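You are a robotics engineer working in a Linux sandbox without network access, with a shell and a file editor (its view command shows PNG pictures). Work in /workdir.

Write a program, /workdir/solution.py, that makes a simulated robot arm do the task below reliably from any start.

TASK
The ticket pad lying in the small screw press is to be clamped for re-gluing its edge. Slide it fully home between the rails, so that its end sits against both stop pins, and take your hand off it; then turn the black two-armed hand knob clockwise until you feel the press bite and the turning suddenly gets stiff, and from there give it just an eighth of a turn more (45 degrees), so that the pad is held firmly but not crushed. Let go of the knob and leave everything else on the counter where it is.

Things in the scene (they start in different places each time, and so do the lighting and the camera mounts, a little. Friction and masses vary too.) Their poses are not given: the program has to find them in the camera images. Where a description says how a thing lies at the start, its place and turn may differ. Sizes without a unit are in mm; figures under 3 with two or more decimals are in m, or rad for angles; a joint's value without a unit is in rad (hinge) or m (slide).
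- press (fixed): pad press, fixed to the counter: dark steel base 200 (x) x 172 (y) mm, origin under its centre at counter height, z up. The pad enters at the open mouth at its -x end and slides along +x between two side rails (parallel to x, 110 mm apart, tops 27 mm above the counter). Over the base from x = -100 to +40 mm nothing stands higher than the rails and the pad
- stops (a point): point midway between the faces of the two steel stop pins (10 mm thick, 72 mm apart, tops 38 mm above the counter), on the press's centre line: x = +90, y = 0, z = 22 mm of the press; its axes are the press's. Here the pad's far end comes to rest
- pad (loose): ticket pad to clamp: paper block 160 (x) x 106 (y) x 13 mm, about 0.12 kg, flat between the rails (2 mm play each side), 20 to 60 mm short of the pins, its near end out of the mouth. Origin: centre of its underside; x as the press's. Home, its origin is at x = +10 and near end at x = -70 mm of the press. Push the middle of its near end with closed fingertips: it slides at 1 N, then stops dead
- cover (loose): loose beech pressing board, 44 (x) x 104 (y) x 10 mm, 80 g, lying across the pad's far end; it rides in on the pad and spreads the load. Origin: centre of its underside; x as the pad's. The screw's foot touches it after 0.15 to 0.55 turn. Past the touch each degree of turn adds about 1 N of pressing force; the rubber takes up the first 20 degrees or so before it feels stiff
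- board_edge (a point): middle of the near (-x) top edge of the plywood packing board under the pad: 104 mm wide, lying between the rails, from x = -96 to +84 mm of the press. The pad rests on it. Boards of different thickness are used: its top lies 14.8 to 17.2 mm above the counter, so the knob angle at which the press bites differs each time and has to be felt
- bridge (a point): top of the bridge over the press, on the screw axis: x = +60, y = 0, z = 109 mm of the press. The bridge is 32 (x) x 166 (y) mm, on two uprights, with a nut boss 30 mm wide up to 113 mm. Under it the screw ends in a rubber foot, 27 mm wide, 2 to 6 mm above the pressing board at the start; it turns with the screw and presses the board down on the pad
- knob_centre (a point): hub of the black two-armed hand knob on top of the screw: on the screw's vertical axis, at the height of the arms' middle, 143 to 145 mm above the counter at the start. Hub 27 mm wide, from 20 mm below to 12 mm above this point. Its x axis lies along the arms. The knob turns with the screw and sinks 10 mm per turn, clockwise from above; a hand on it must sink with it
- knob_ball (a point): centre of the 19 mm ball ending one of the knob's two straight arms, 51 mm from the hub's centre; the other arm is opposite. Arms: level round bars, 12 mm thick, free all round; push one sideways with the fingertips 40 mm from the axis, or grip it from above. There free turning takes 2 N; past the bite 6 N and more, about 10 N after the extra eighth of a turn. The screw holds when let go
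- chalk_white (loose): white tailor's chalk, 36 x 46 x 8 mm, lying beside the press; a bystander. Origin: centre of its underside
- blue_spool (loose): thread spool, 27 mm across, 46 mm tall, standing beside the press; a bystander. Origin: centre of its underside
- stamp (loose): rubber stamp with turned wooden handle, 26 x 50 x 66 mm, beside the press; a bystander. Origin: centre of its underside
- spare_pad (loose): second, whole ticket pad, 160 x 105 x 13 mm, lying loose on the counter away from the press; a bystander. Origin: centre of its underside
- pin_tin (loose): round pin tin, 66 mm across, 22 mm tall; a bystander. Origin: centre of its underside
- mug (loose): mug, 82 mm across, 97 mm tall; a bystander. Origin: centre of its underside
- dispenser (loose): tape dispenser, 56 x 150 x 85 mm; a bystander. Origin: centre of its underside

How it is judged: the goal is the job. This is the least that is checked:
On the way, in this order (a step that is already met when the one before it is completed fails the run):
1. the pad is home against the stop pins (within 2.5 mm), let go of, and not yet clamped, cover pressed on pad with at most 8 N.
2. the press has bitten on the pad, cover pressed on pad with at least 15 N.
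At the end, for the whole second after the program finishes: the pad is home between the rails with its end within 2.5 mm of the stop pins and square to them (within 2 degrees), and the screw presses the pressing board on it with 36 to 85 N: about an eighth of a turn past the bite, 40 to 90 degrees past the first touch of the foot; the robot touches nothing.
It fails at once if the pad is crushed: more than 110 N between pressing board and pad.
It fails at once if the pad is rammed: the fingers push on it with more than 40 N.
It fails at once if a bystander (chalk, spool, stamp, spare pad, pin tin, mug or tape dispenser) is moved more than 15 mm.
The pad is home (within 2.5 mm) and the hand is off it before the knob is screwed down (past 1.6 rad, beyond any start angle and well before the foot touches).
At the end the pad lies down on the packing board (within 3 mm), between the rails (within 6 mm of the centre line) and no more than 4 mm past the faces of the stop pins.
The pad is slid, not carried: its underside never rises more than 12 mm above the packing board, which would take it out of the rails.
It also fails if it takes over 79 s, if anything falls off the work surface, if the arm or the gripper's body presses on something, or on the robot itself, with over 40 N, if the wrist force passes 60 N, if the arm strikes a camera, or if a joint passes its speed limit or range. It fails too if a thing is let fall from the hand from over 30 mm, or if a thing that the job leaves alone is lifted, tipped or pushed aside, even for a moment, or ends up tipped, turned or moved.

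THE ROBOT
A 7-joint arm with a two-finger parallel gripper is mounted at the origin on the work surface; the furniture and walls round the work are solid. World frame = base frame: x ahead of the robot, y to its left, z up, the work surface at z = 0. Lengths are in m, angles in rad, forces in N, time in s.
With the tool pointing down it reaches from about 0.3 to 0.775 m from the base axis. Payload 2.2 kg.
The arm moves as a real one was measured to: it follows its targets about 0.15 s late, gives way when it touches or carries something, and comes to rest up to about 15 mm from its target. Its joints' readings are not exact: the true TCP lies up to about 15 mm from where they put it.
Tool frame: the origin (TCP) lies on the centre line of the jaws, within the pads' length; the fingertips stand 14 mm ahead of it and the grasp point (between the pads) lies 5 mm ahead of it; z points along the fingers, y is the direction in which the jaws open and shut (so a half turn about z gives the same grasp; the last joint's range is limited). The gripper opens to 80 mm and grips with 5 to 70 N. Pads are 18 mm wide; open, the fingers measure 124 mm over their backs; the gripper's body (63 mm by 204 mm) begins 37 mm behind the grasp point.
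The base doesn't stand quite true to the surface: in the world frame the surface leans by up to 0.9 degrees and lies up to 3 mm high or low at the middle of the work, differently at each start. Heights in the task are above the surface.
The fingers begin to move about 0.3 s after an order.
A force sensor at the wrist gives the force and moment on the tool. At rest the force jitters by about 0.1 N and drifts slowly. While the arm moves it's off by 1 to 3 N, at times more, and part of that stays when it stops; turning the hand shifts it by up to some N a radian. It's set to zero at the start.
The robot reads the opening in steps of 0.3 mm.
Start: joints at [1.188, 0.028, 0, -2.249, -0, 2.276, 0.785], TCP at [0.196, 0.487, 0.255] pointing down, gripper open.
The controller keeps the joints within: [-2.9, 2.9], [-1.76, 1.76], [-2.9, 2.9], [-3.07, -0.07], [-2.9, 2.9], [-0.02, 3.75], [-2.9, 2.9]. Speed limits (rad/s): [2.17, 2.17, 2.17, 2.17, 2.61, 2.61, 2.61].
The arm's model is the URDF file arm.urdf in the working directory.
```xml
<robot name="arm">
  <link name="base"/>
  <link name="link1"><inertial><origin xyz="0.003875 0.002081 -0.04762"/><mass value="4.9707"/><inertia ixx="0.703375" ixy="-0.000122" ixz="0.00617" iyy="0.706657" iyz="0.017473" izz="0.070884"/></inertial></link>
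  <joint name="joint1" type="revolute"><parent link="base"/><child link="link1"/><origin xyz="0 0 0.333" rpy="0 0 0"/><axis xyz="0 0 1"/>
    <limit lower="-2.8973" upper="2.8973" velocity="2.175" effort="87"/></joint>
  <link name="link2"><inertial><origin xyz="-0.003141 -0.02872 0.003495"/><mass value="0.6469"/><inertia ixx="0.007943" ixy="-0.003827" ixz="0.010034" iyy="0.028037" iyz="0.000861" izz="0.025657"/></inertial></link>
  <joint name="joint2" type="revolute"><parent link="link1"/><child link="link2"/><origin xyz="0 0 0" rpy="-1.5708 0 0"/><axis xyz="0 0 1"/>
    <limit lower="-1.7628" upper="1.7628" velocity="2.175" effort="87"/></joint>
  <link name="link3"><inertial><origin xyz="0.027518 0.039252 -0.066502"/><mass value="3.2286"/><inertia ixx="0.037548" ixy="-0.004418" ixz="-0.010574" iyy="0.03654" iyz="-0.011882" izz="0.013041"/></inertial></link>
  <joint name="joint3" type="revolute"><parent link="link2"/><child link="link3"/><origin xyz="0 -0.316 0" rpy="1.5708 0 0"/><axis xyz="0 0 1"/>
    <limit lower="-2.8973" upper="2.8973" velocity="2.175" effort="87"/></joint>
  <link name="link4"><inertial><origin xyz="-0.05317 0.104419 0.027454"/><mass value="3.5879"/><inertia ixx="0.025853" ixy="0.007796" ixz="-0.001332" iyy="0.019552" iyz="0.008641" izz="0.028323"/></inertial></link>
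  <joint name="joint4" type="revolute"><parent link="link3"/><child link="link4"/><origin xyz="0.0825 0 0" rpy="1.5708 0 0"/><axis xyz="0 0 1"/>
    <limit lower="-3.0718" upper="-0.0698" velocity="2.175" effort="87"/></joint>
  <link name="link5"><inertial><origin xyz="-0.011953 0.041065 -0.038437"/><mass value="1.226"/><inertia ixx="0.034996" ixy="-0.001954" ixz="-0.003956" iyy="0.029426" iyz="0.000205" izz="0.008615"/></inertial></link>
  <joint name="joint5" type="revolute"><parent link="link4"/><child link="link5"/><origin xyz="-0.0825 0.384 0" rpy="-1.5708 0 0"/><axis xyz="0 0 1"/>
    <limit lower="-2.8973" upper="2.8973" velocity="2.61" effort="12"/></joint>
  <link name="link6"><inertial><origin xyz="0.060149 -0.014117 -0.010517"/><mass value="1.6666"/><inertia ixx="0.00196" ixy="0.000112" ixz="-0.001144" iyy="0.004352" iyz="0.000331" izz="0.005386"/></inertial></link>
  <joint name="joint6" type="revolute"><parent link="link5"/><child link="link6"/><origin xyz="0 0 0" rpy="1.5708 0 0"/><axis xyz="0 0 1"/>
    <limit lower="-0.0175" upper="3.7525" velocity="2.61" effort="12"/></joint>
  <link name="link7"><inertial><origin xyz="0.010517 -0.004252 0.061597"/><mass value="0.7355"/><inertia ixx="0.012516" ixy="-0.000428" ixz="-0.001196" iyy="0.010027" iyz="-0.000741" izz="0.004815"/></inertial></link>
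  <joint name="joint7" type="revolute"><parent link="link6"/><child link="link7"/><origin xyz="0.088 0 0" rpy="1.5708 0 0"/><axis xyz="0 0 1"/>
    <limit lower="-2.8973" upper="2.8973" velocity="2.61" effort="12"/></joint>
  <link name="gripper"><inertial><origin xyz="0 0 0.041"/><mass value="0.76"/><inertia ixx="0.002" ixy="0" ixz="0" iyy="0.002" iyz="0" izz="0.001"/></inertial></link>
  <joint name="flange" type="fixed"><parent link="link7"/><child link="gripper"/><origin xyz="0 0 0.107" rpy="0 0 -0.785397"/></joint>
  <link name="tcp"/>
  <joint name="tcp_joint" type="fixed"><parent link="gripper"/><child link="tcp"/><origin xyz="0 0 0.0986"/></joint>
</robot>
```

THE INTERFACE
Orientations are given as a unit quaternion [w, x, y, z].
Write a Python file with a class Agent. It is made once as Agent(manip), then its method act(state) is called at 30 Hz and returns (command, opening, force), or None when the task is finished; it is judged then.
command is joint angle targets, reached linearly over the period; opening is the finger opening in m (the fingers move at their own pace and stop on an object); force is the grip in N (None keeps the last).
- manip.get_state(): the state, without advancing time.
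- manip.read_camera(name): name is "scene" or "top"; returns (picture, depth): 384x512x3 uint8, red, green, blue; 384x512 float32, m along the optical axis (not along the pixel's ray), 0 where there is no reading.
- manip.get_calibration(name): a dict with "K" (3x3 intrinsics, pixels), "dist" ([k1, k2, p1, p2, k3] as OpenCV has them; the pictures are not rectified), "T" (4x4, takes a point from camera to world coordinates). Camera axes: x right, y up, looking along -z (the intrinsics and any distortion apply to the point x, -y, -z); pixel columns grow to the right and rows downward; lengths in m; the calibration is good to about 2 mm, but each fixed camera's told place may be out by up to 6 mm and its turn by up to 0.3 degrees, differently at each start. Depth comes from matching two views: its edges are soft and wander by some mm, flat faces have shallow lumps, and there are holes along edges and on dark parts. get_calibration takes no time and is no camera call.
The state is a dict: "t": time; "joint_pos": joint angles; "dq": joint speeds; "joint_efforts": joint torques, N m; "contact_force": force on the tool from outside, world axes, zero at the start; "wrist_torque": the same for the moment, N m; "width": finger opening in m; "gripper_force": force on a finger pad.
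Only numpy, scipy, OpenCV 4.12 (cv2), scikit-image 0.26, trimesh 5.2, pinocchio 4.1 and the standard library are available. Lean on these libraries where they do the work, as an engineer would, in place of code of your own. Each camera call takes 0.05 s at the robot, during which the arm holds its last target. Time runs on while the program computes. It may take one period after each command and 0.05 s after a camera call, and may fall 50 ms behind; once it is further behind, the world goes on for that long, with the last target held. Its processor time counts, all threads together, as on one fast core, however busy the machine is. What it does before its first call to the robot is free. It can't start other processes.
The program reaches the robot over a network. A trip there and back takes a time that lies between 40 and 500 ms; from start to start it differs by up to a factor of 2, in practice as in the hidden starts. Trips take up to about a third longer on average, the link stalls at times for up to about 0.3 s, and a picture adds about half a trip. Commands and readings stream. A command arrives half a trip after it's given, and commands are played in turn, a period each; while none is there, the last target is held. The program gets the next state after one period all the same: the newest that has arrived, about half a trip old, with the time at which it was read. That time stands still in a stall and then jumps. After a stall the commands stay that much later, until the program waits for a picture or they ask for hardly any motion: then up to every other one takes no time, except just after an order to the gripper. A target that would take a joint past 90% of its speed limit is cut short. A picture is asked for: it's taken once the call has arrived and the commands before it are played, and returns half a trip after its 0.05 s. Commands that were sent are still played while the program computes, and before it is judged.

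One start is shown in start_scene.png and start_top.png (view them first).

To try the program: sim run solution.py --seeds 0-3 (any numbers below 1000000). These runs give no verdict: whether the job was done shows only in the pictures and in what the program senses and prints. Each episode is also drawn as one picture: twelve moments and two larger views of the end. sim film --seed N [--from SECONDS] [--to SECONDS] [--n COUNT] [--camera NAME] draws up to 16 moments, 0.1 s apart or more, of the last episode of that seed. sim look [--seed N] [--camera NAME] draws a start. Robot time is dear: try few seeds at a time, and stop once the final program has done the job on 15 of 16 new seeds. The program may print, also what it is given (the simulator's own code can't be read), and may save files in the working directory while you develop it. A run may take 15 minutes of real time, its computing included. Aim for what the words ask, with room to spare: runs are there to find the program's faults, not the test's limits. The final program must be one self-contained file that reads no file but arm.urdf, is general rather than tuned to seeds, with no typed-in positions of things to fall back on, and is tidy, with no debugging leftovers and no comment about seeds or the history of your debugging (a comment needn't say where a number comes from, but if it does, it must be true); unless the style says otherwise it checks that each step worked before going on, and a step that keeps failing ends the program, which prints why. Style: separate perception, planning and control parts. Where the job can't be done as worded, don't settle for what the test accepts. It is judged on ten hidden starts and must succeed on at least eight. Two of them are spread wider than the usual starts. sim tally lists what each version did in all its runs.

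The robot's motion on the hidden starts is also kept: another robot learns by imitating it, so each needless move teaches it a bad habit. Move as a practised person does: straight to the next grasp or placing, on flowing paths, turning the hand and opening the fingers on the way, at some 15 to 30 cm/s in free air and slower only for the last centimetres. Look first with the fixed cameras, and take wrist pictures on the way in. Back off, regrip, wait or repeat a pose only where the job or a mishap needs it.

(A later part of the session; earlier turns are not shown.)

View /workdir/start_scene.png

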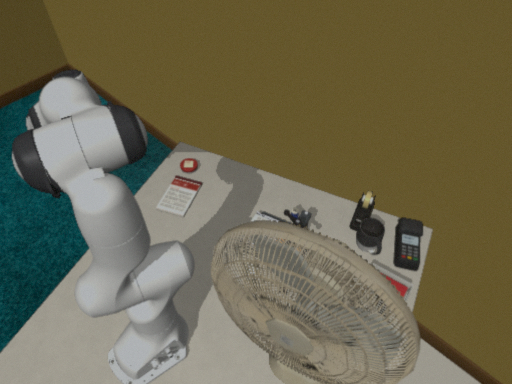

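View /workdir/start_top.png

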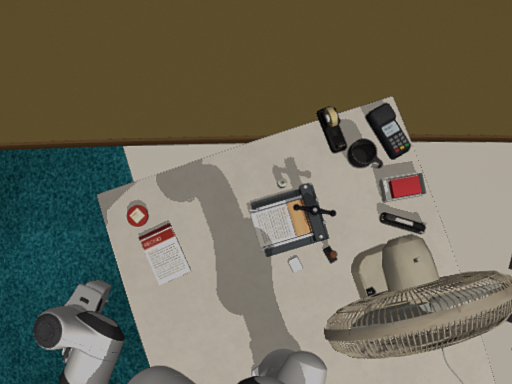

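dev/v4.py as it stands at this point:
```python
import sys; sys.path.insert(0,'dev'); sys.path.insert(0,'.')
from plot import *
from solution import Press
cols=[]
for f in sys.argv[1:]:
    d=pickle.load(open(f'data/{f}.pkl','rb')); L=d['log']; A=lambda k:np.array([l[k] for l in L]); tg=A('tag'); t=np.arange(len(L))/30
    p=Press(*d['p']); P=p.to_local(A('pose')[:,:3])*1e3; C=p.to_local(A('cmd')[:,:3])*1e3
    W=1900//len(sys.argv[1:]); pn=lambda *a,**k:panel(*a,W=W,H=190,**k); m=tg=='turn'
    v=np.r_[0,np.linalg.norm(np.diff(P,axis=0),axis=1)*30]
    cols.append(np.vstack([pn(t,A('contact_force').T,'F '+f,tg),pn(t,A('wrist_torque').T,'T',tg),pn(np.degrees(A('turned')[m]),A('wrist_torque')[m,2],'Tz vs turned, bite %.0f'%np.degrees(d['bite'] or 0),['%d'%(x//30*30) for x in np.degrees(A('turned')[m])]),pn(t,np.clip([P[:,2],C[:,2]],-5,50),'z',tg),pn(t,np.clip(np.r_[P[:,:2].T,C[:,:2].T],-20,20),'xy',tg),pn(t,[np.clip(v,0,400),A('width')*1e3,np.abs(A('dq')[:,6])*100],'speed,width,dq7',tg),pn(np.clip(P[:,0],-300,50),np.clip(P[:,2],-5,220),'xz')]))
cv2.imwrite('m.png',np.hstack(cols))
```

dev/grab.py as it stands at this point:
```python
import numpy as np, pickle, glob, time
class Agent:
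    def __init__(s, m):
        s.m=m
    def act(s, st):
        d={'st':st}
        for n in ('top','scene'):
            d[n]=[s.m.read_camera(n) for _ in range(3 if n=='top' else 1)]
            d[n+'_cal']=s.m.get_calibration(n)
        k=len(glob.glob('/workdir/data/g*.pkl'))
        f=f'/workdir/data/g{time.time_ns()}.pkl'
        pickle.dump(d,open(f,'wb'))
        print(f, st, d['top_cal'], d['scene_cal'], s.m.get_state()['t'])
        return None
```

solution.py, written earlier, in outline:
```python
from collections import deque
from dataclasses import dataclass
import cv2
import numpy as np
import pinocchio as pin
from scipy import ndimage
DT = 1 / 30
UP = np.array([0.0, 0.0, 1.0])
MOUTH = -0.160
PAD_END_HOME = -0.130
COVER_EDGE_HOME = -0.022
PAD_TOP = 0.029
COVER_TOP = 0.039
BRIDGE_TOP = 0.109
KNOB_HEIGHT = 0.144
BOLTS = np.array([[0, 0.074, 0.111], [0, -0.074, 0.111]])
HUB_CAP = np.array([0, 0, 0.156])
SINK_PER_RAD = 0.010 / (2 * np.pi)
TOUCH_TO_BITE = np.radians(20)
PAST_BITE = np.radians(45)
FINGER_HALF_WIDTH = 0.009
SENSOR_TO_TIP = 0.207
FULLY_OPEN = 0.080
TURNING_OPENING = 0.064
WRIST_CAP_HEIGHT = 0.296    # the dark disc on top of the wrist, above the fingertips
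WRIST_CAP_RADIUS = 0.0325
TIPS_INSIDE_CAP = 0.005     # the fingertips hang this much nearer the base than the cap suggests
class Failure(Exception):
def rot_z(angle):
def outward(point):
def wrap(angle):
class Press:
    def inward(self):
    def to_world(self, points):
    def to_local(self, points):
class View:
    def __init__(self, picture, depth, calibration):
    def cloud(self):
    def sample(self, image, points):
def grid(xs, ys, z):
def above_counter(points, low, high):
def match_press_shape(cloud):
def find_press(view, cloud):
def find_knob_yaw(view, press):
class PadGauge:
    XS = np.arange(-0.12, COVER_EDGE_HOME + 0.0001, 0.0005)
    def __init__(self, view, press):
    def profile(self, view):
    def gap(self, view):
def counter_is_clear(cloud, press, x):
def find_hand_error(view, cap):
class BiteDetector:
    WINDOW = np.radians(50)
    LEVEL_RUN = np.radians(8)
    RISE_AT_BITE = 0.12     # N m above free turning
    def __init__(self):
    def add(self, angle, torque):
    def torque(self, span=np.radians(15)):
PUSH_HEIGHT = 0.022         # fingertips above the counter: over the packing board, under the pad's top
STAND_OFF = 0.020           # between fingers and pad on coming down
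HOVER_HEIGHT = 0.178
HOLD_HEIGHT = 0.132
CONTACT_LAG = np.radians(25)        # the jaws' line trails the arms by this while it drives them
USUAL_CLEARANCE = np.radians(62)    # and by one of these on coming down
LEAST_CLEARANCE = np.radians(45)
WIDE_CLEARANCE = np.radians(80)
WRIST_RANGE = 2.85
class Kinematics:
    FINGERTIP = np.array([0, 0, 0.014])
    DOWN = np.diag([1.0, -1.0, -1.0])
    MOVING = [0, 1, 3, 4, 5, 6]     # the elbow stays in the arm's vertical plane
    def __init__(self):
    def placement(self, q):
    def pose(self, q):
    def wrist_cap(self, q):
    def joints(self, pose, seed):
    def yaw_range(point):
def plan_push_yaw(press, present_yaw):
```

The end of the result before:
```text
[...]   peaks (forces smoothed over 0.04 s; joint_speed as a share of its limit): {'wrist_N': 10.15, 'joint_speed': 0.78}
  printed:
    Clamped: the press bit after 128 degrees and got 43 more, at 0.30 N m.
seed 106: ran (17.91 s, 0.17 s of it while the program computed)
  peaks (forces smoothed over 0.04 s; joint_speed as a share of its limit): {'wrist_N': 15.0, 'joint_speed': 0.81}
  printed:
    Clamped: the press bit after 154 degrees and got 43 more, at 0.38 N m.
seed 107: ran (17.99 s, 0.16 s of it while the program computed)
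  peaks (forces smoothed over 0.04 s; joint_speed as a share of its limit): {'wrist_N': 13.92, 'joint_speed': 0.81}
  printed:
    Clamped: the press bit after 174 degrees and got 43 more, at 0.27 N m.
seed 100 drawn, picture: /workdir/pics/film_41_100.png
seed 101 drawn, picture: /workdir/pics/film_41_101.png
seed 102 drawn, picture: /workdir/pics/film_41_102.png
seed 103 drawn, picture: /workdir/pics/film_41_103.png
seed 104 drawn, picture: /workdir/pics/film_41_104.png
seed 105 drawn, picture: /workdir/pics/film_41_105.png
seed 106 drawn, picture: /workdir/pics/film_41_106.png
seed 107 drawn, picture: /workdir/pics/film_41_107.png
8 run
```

```bash
cd /workdir; cat solution.py dev/logtail.py dev/aftertail.py > dev/after.py; sim run dev/after.py --seeds 107 | tee o.txt; n=$(grep -o 'r_[0-9]*_[-0-9]*' o.txt); python dev/v4.py $n r_551_-88; rm o.txt
cat > dev/ends.py <<'E'
import cv2,numpy as np,sys
I=[cv2.putText(cv2.resize(cv2.imread(f)[765:1035,130:520],None,fx=1.25,fy=1.25),f[-7:-4],(5,20),0,.7,(255,255,255)) for f in sys.argv[1:]]
cv2.imwrite('m2.png',np.vstack([np.hstack(I[i:i+4]) for i in range(0,len(I),4)]))
E
python dev/ends.py pics/film_41_10*.png
```

View /workdir/m.png

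View /workdir/m2.png

```text
seed 107: ran (20.08 s, 0.16 s of it while the program computed)
  peaks (forces smoothed over 0.04 s; joint_speed as a share of its limit): {'wrist_N': 13.92, 'joint_speed': 0.81}
  printed:
    gap 0.0525; gap -0.0; Clamped: the press bit after 174 degrees and got 43 more, at 0.27 N m.
    gap -0.0; AFTER knob seen-believed turn 0.7 pad end -130.5 gap -9.020562075079397e-17
    r_456_-8 clear True press shift [-3.5  8.7  4.3] knob 64 a 36
    land [ -0.4  -2.1 136.9] end [  3.2  -5.3 125.5]
seed 107 drawn, picture: /workdir/pics/film_42_107.png
1 run
```

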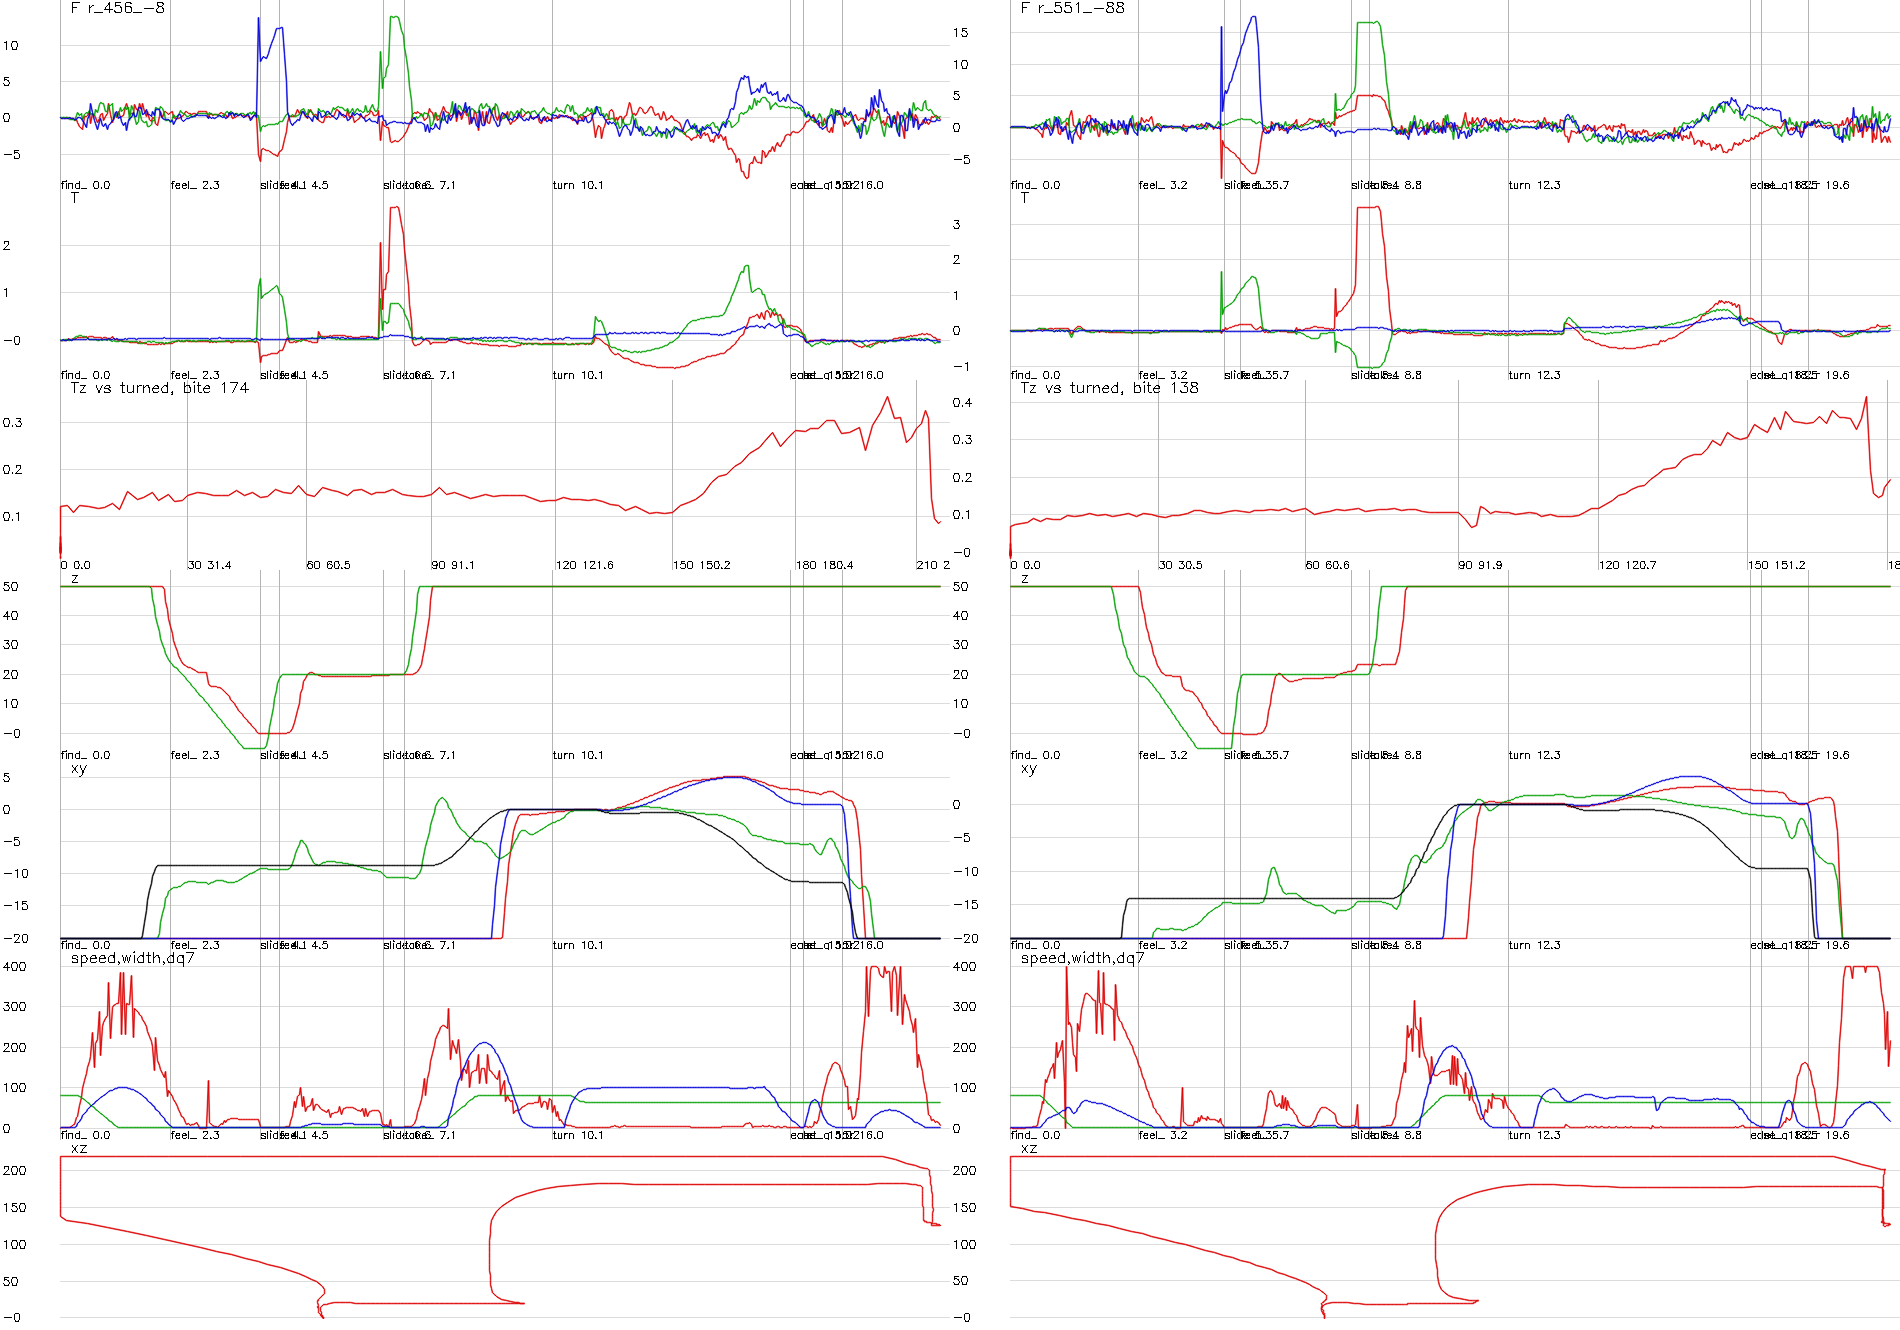

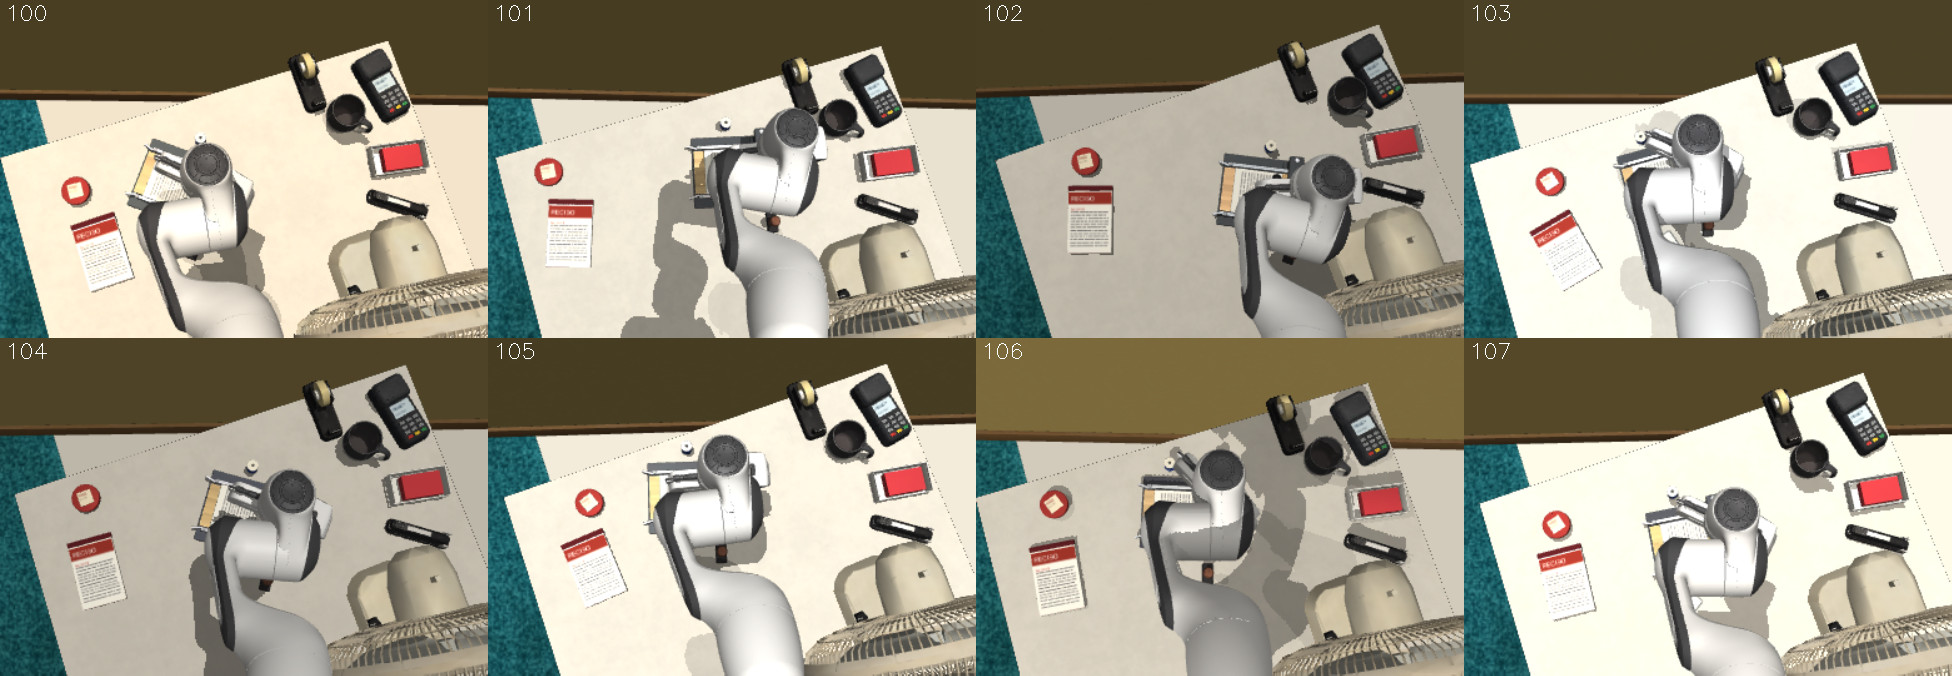

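```bash
cd /workdir; sim run solution.py --seeds 108-115 | tee o.txt | grep -v drawn; python dev/ends.py $(grep drawn o.txt | awk '{print $NF}'); rm o.txt; sim tally | tail -4
python - <<'E'
from solution import *
import pickle
d=pickle.load(open('data/s0.pkl','rb'))
C=np.vstack([View(*d[n][0],d[n+'_cal']).cloud() for n in ('top',)])
F=C[(C[:,1]<-.11)&(C[:,2]>.17)&(C[:,0]<.42)&(C[:,0]>-.1)&(C[:,1]>-.6)]
print(F.min(0),F.max(0))
K=Kinematics()
for p in [(.44,-.14),(.40,-.17),(.38,-.2)]:
    q=K.joints(np.r_[p,.13,1.0],np.array([0,0,0,-2.2,0,2.2,.785])); tip=K.placement(q).translation.copy()
    J=[K.data.oMi[i].translation.copy() for i in (2,3,4,5,7)]+[tip]
    print(p,[round(min(np.linalg.norm(F-(a+(b-a)*u),axis=1).min() for u in np.linspace(0,1,9)),3) for a,b in zip(J,J[1:])])
E
```

View /workdir/m2.png

```text
seed 108: ran (17.62 s, 0.16 s of it while the program computed)
  peaks (forces smoothed over 0.04 s; joint_speed as a share of its limit): {'wrist_N': 13.76, 'joint_speed': 0.8}
  printed:
    Clamped: the press bit after 150 degrees and got 43 more, at 0.39 N m.
seed 109: ran (17.8 s, 0.17 s of it while the program computed)
  peaks (forces smoothed over 0.04 s; joint_speed as a share of its limit): {'wrist_N': 10.41, 'joint_speed': 0.8}
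  printed:
    Clamped: the press bit after 171 degrees and got 43 more, at 0.32 N m.
seed 110: ran (18.99 s, 0.17 s of it while the program computed)
  peaks (forces smoothed over 0.04 s; joint_speed as a share of its limit): {'wrist_N': 13.43, 'joint_speed': 0.81}
  printed:
    Clamped: the press bit after 184 degrees and got 43 more, at 0.32 N m.
seed 111: ran (17.36 s, 0.17 s of it while the program computed)
  peaks (forces smoothed over 0.04 s; joint_speed as a share of its limit): {'wrist_N': 12.18, 'joint_speed': 0.79}
  printed:
    Clamped: the press bit after 143 degrees and got 43 more, at 0.42 N m.
seed 112: ran (18.03 s, 0.18 s of it while the program computed)
  peaks (forces smoothed over 0.04 s; joint_speed as a share of its limit): {'wrist_N': 10.34, 'joint_speed': 0.78}
  printed:
    Clamped: the press bit after 127 degrees and got 43 more, at 0.35 N m.
seed 113: ran (18.11 s, 0.17 s of it while the program computed)
  peaks (forces smoothed over 0.04 s; joint_speed as a share of its limit): {'wrist_N': 11.93, 'joint_speed': 0.79}
  printed:
    Clamped: the press bit after 154 degrees and got 43 more, at 0.34 N m.
seed 114: ran (23.21 s, 0.19 s of it while the program computed)
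  peaks (forces smoothed over 0.04 s; joint_speed as a share of its limit): {'wrist_N': 11.66, 'joint_speed': 0.69}
  printed:
    Clamped: the press bit after 177 degrees and got 43 more, at 0.41 N m.
seed 115: ran (24.39 s, 0.17 s of it while the program computed)
  peaks (forces smoothed over 0.04 s; joint_speed as a share of its limit): {'wrist_N': 10.93, 'joint_speed': 0.69}
  printed:
    Clamped: the press bit after 165 degrees and got 43 more, at 0.35 N m.
8 run
version 7, dev/f_land.py: 1 runs, on seeds 6; peak wrist force 20 N, highest fall 0 mm, largest shift of a thing to be left alone 0 mm
version 8, dev/f_lag.py: 1 runs, on seeds 4; peak wrist force 19 N, highest fall 0 mm, largest shift of a thing to be left alone 0 mm
version 9, solution.py as it stands: 16 runs, on seeds 100-115; peak wrist force 15 N, highest fall 0 mm, largest shift of a thing to be left alone 0 mm
version 10, dev/after.py: 1 runs, on seeds 107; peak wrist force 14 N, highest fall 0 mm, largest shift of a thing to be left alone 0 mm
[ 0.07495886 -0.56990961  0.17002585] [ 0.39212572 -0.11013214  0.56694049]
(0.44, -0.14) [np.float64(0.171), np.float64(0.199), np.float64(0.069), np.float64(0.113), np.float64(0.123)]
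(0.4, -0.17) [np.float64(0.171), np.float64(0.213), np.float64(0.043), np.float64(0.074), np.float64(0.076)]
(0.38, -0.2) [np.float64(0.171), np.float64(0.215), np.float64(0.027), np.float64(0.04), np.float64(0.04)]
```

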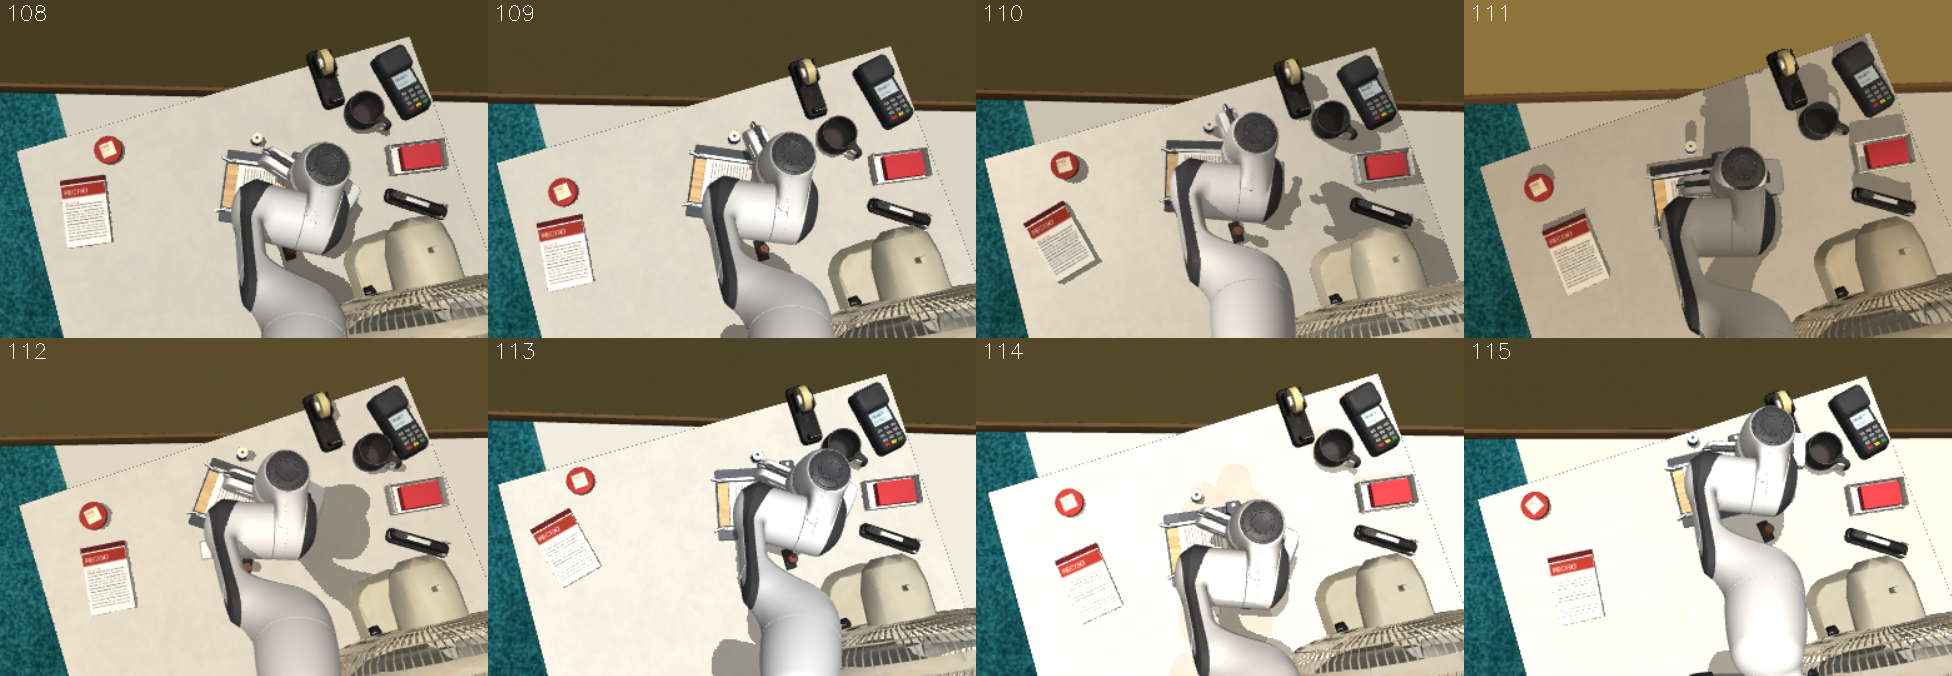

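```bash
cd /workdir; rm -f data/g*; sim run dev/grab.py --seeds 102 >/dev/null; python - <<'E'
from solution import *
import pickle,glob
d=pickle.load(open(glob.glob('data/g*')[0],'rb'))
v=View(*d['top'][0],d['top_cal']); p=find_press(v,v.cloud()); print(p)
K=Kinematics()
for cam in ('top','scene'):
  C=View(*d[cam][0],d[cam+'_cal']).cloud()
  F=C[(C[:,1]<-.10)&(C[:,2]>.17)&(C[:,0]<.42)&(C[:,0]>-.1)&(C[:,1]>-.6)]
  for xy in [p.origin[:2],(.42,-.17)]:
    q=K.joints(np.r_[xy,.13,1.0],np.array([0,0,0,-2.2,0,2.2,.785])); tip=K.placement(q).translation.copy()
    a,b=K.data.oMi[4].act(np.array([-.0825,0,0])),K.data.oMi[5].translation
    print(cam,xy,a.round(2),b.round(2))
    for u in np.linspace(0,1,6):
        c=a+(b-a)*u; D=np.linalg.norm(F-c,axis=1); k=np.argsort(D)[10]; print('  ',round(u,1),D[k].round(3),F[k].round(2))
E
sim film --seed 102 --n 4 2>&1 | tail -1
```

View /workdir/pics/film_41_102.png

```text
Press(origin=array([ 0.44079775, -0.12568069,  0.        ]), yaw=np.float64(4.563074630670435))
top [ 0.44079775 -0.12568069] [ 0.17 -0.05  0.68] [ 0.36 -0.1   0.35]
   0.0 0.203 [ 0.19 -0.16  0.51]
   0.2 0.143 [ 0.19 -0.15  0.51]
   0.4 0.102 [ 0.2  -0.14  0.49]
   0.6 0.099 [ 0.19 -0.12  0.47]
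   0.8 0.099 [ 0.24 -0.14  0.39]
   1.0 0.126 [ 0.24 -0.15  0.38]
top (0.42, -0.17) [ 0.16 -0.07  0.68] [ 0.34 -0.14  0.35]
   0.0 0.196 [ 0.19 -0.15  0.51]
   0.2 0.13 [ 0.19 -0.15  0.51]
   0.4 0.08 [ 0.2  -0.14  0.5 ]
   0.6 0.075 [ 0.2  -0.14  0.48]
   0.8 0.075 [ 0.23 -0.14  0.39]
   1.0 0.095 [ 0.36 -0.23  0.34]
scene [ 0.44079775 -0.12568069] [ 0.17 -0.05  0.68] [ 0.36 -0.1   0.35]
   0.0 0.219 [ 0.19 -0.19  0.52]
   0.2 0.163 [ 0.18 -0.16  0.49]
   0.4 0.123 [ 0.19 -0.16  0.48]
   0.6 0.112 [ 0.22 -0.17  0.48]
   0.8 0.12 [ 0.21 -0.13  0.4 ]
   1.0 0.137 [ 0.22 -0.12  0.34]
scene (0.42, -0.17) [ 0.16 -0.07  0.68] [ 0.34 -0.14  0.35]
   0.0 0.211 [ 0.19 -0.2   0.52]
   0.2 0.148 [ 0.19 -0.18  0.5 ]
   0.4 0.102 [ 0.21 -0.16  0.48]
   0.6 0.088 [ 0.2  -0.16  0.48]
   0.8 0.098 [ 0.22 -0.12  0.37]
   1.0 0.119 [ 0.22 -0.12  0.34]
picture: /workdir/pics/part_0_102.png
```

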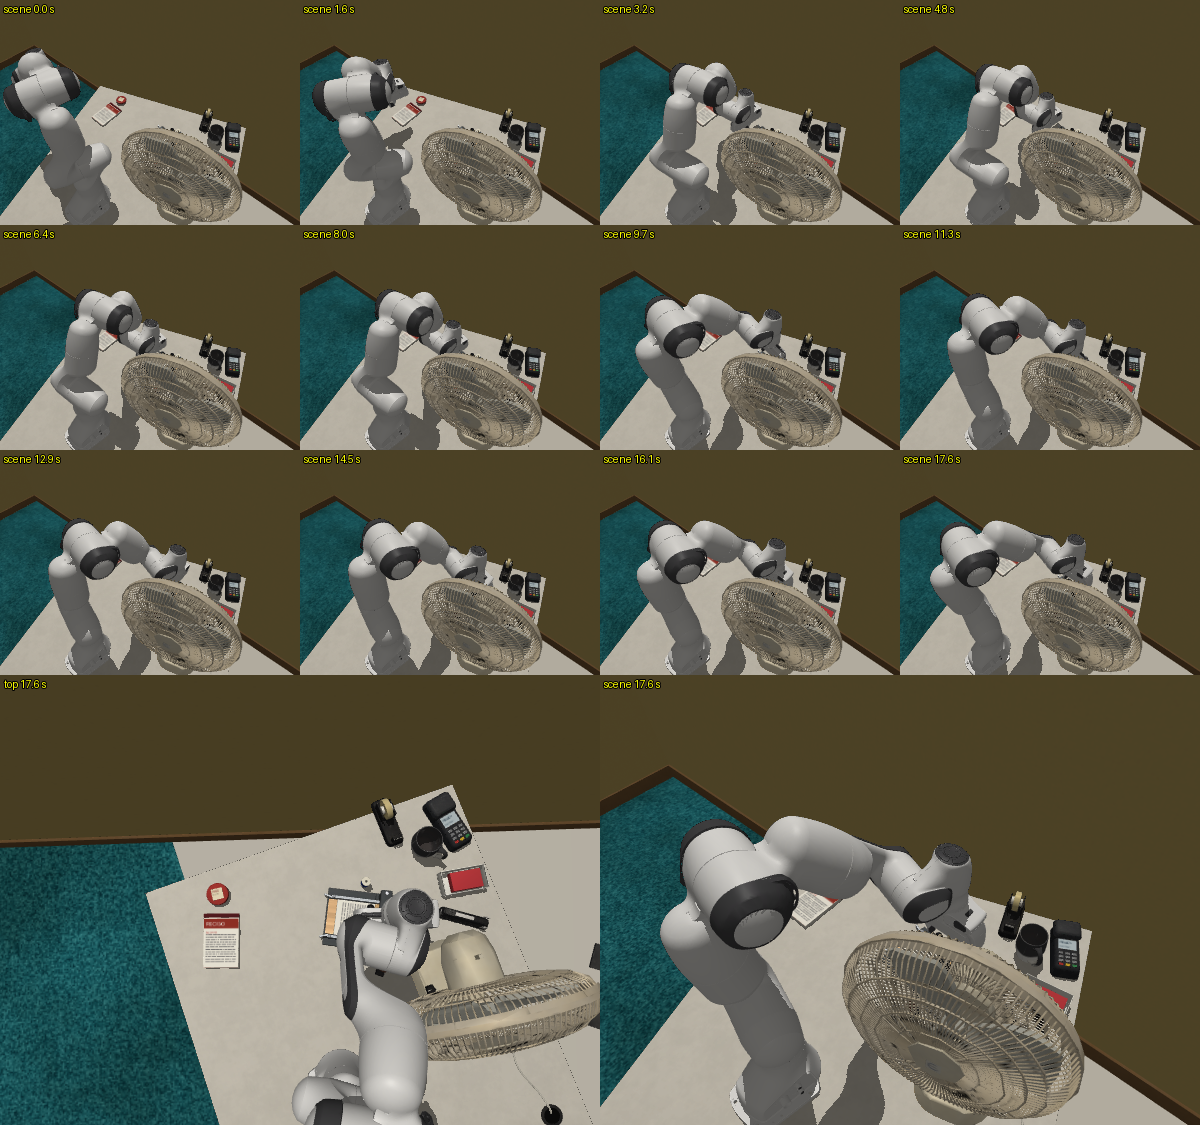

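```bash
cd /workdir; rm -rf m.png m0.png m1.png m2.png __pycache__; grep -niE "seed[s ]|debug|pickle|open\(" solution.py; wc -l solution.py; sim tally | grep "as it stands"
```

```text
708 solution.py
version 9, solution.py as it stands: 16 runs, on seeds 100-115; peak wrist force 15 N, highest fall 0 mm, largest shift of a thing to be left alone 0 mm
```

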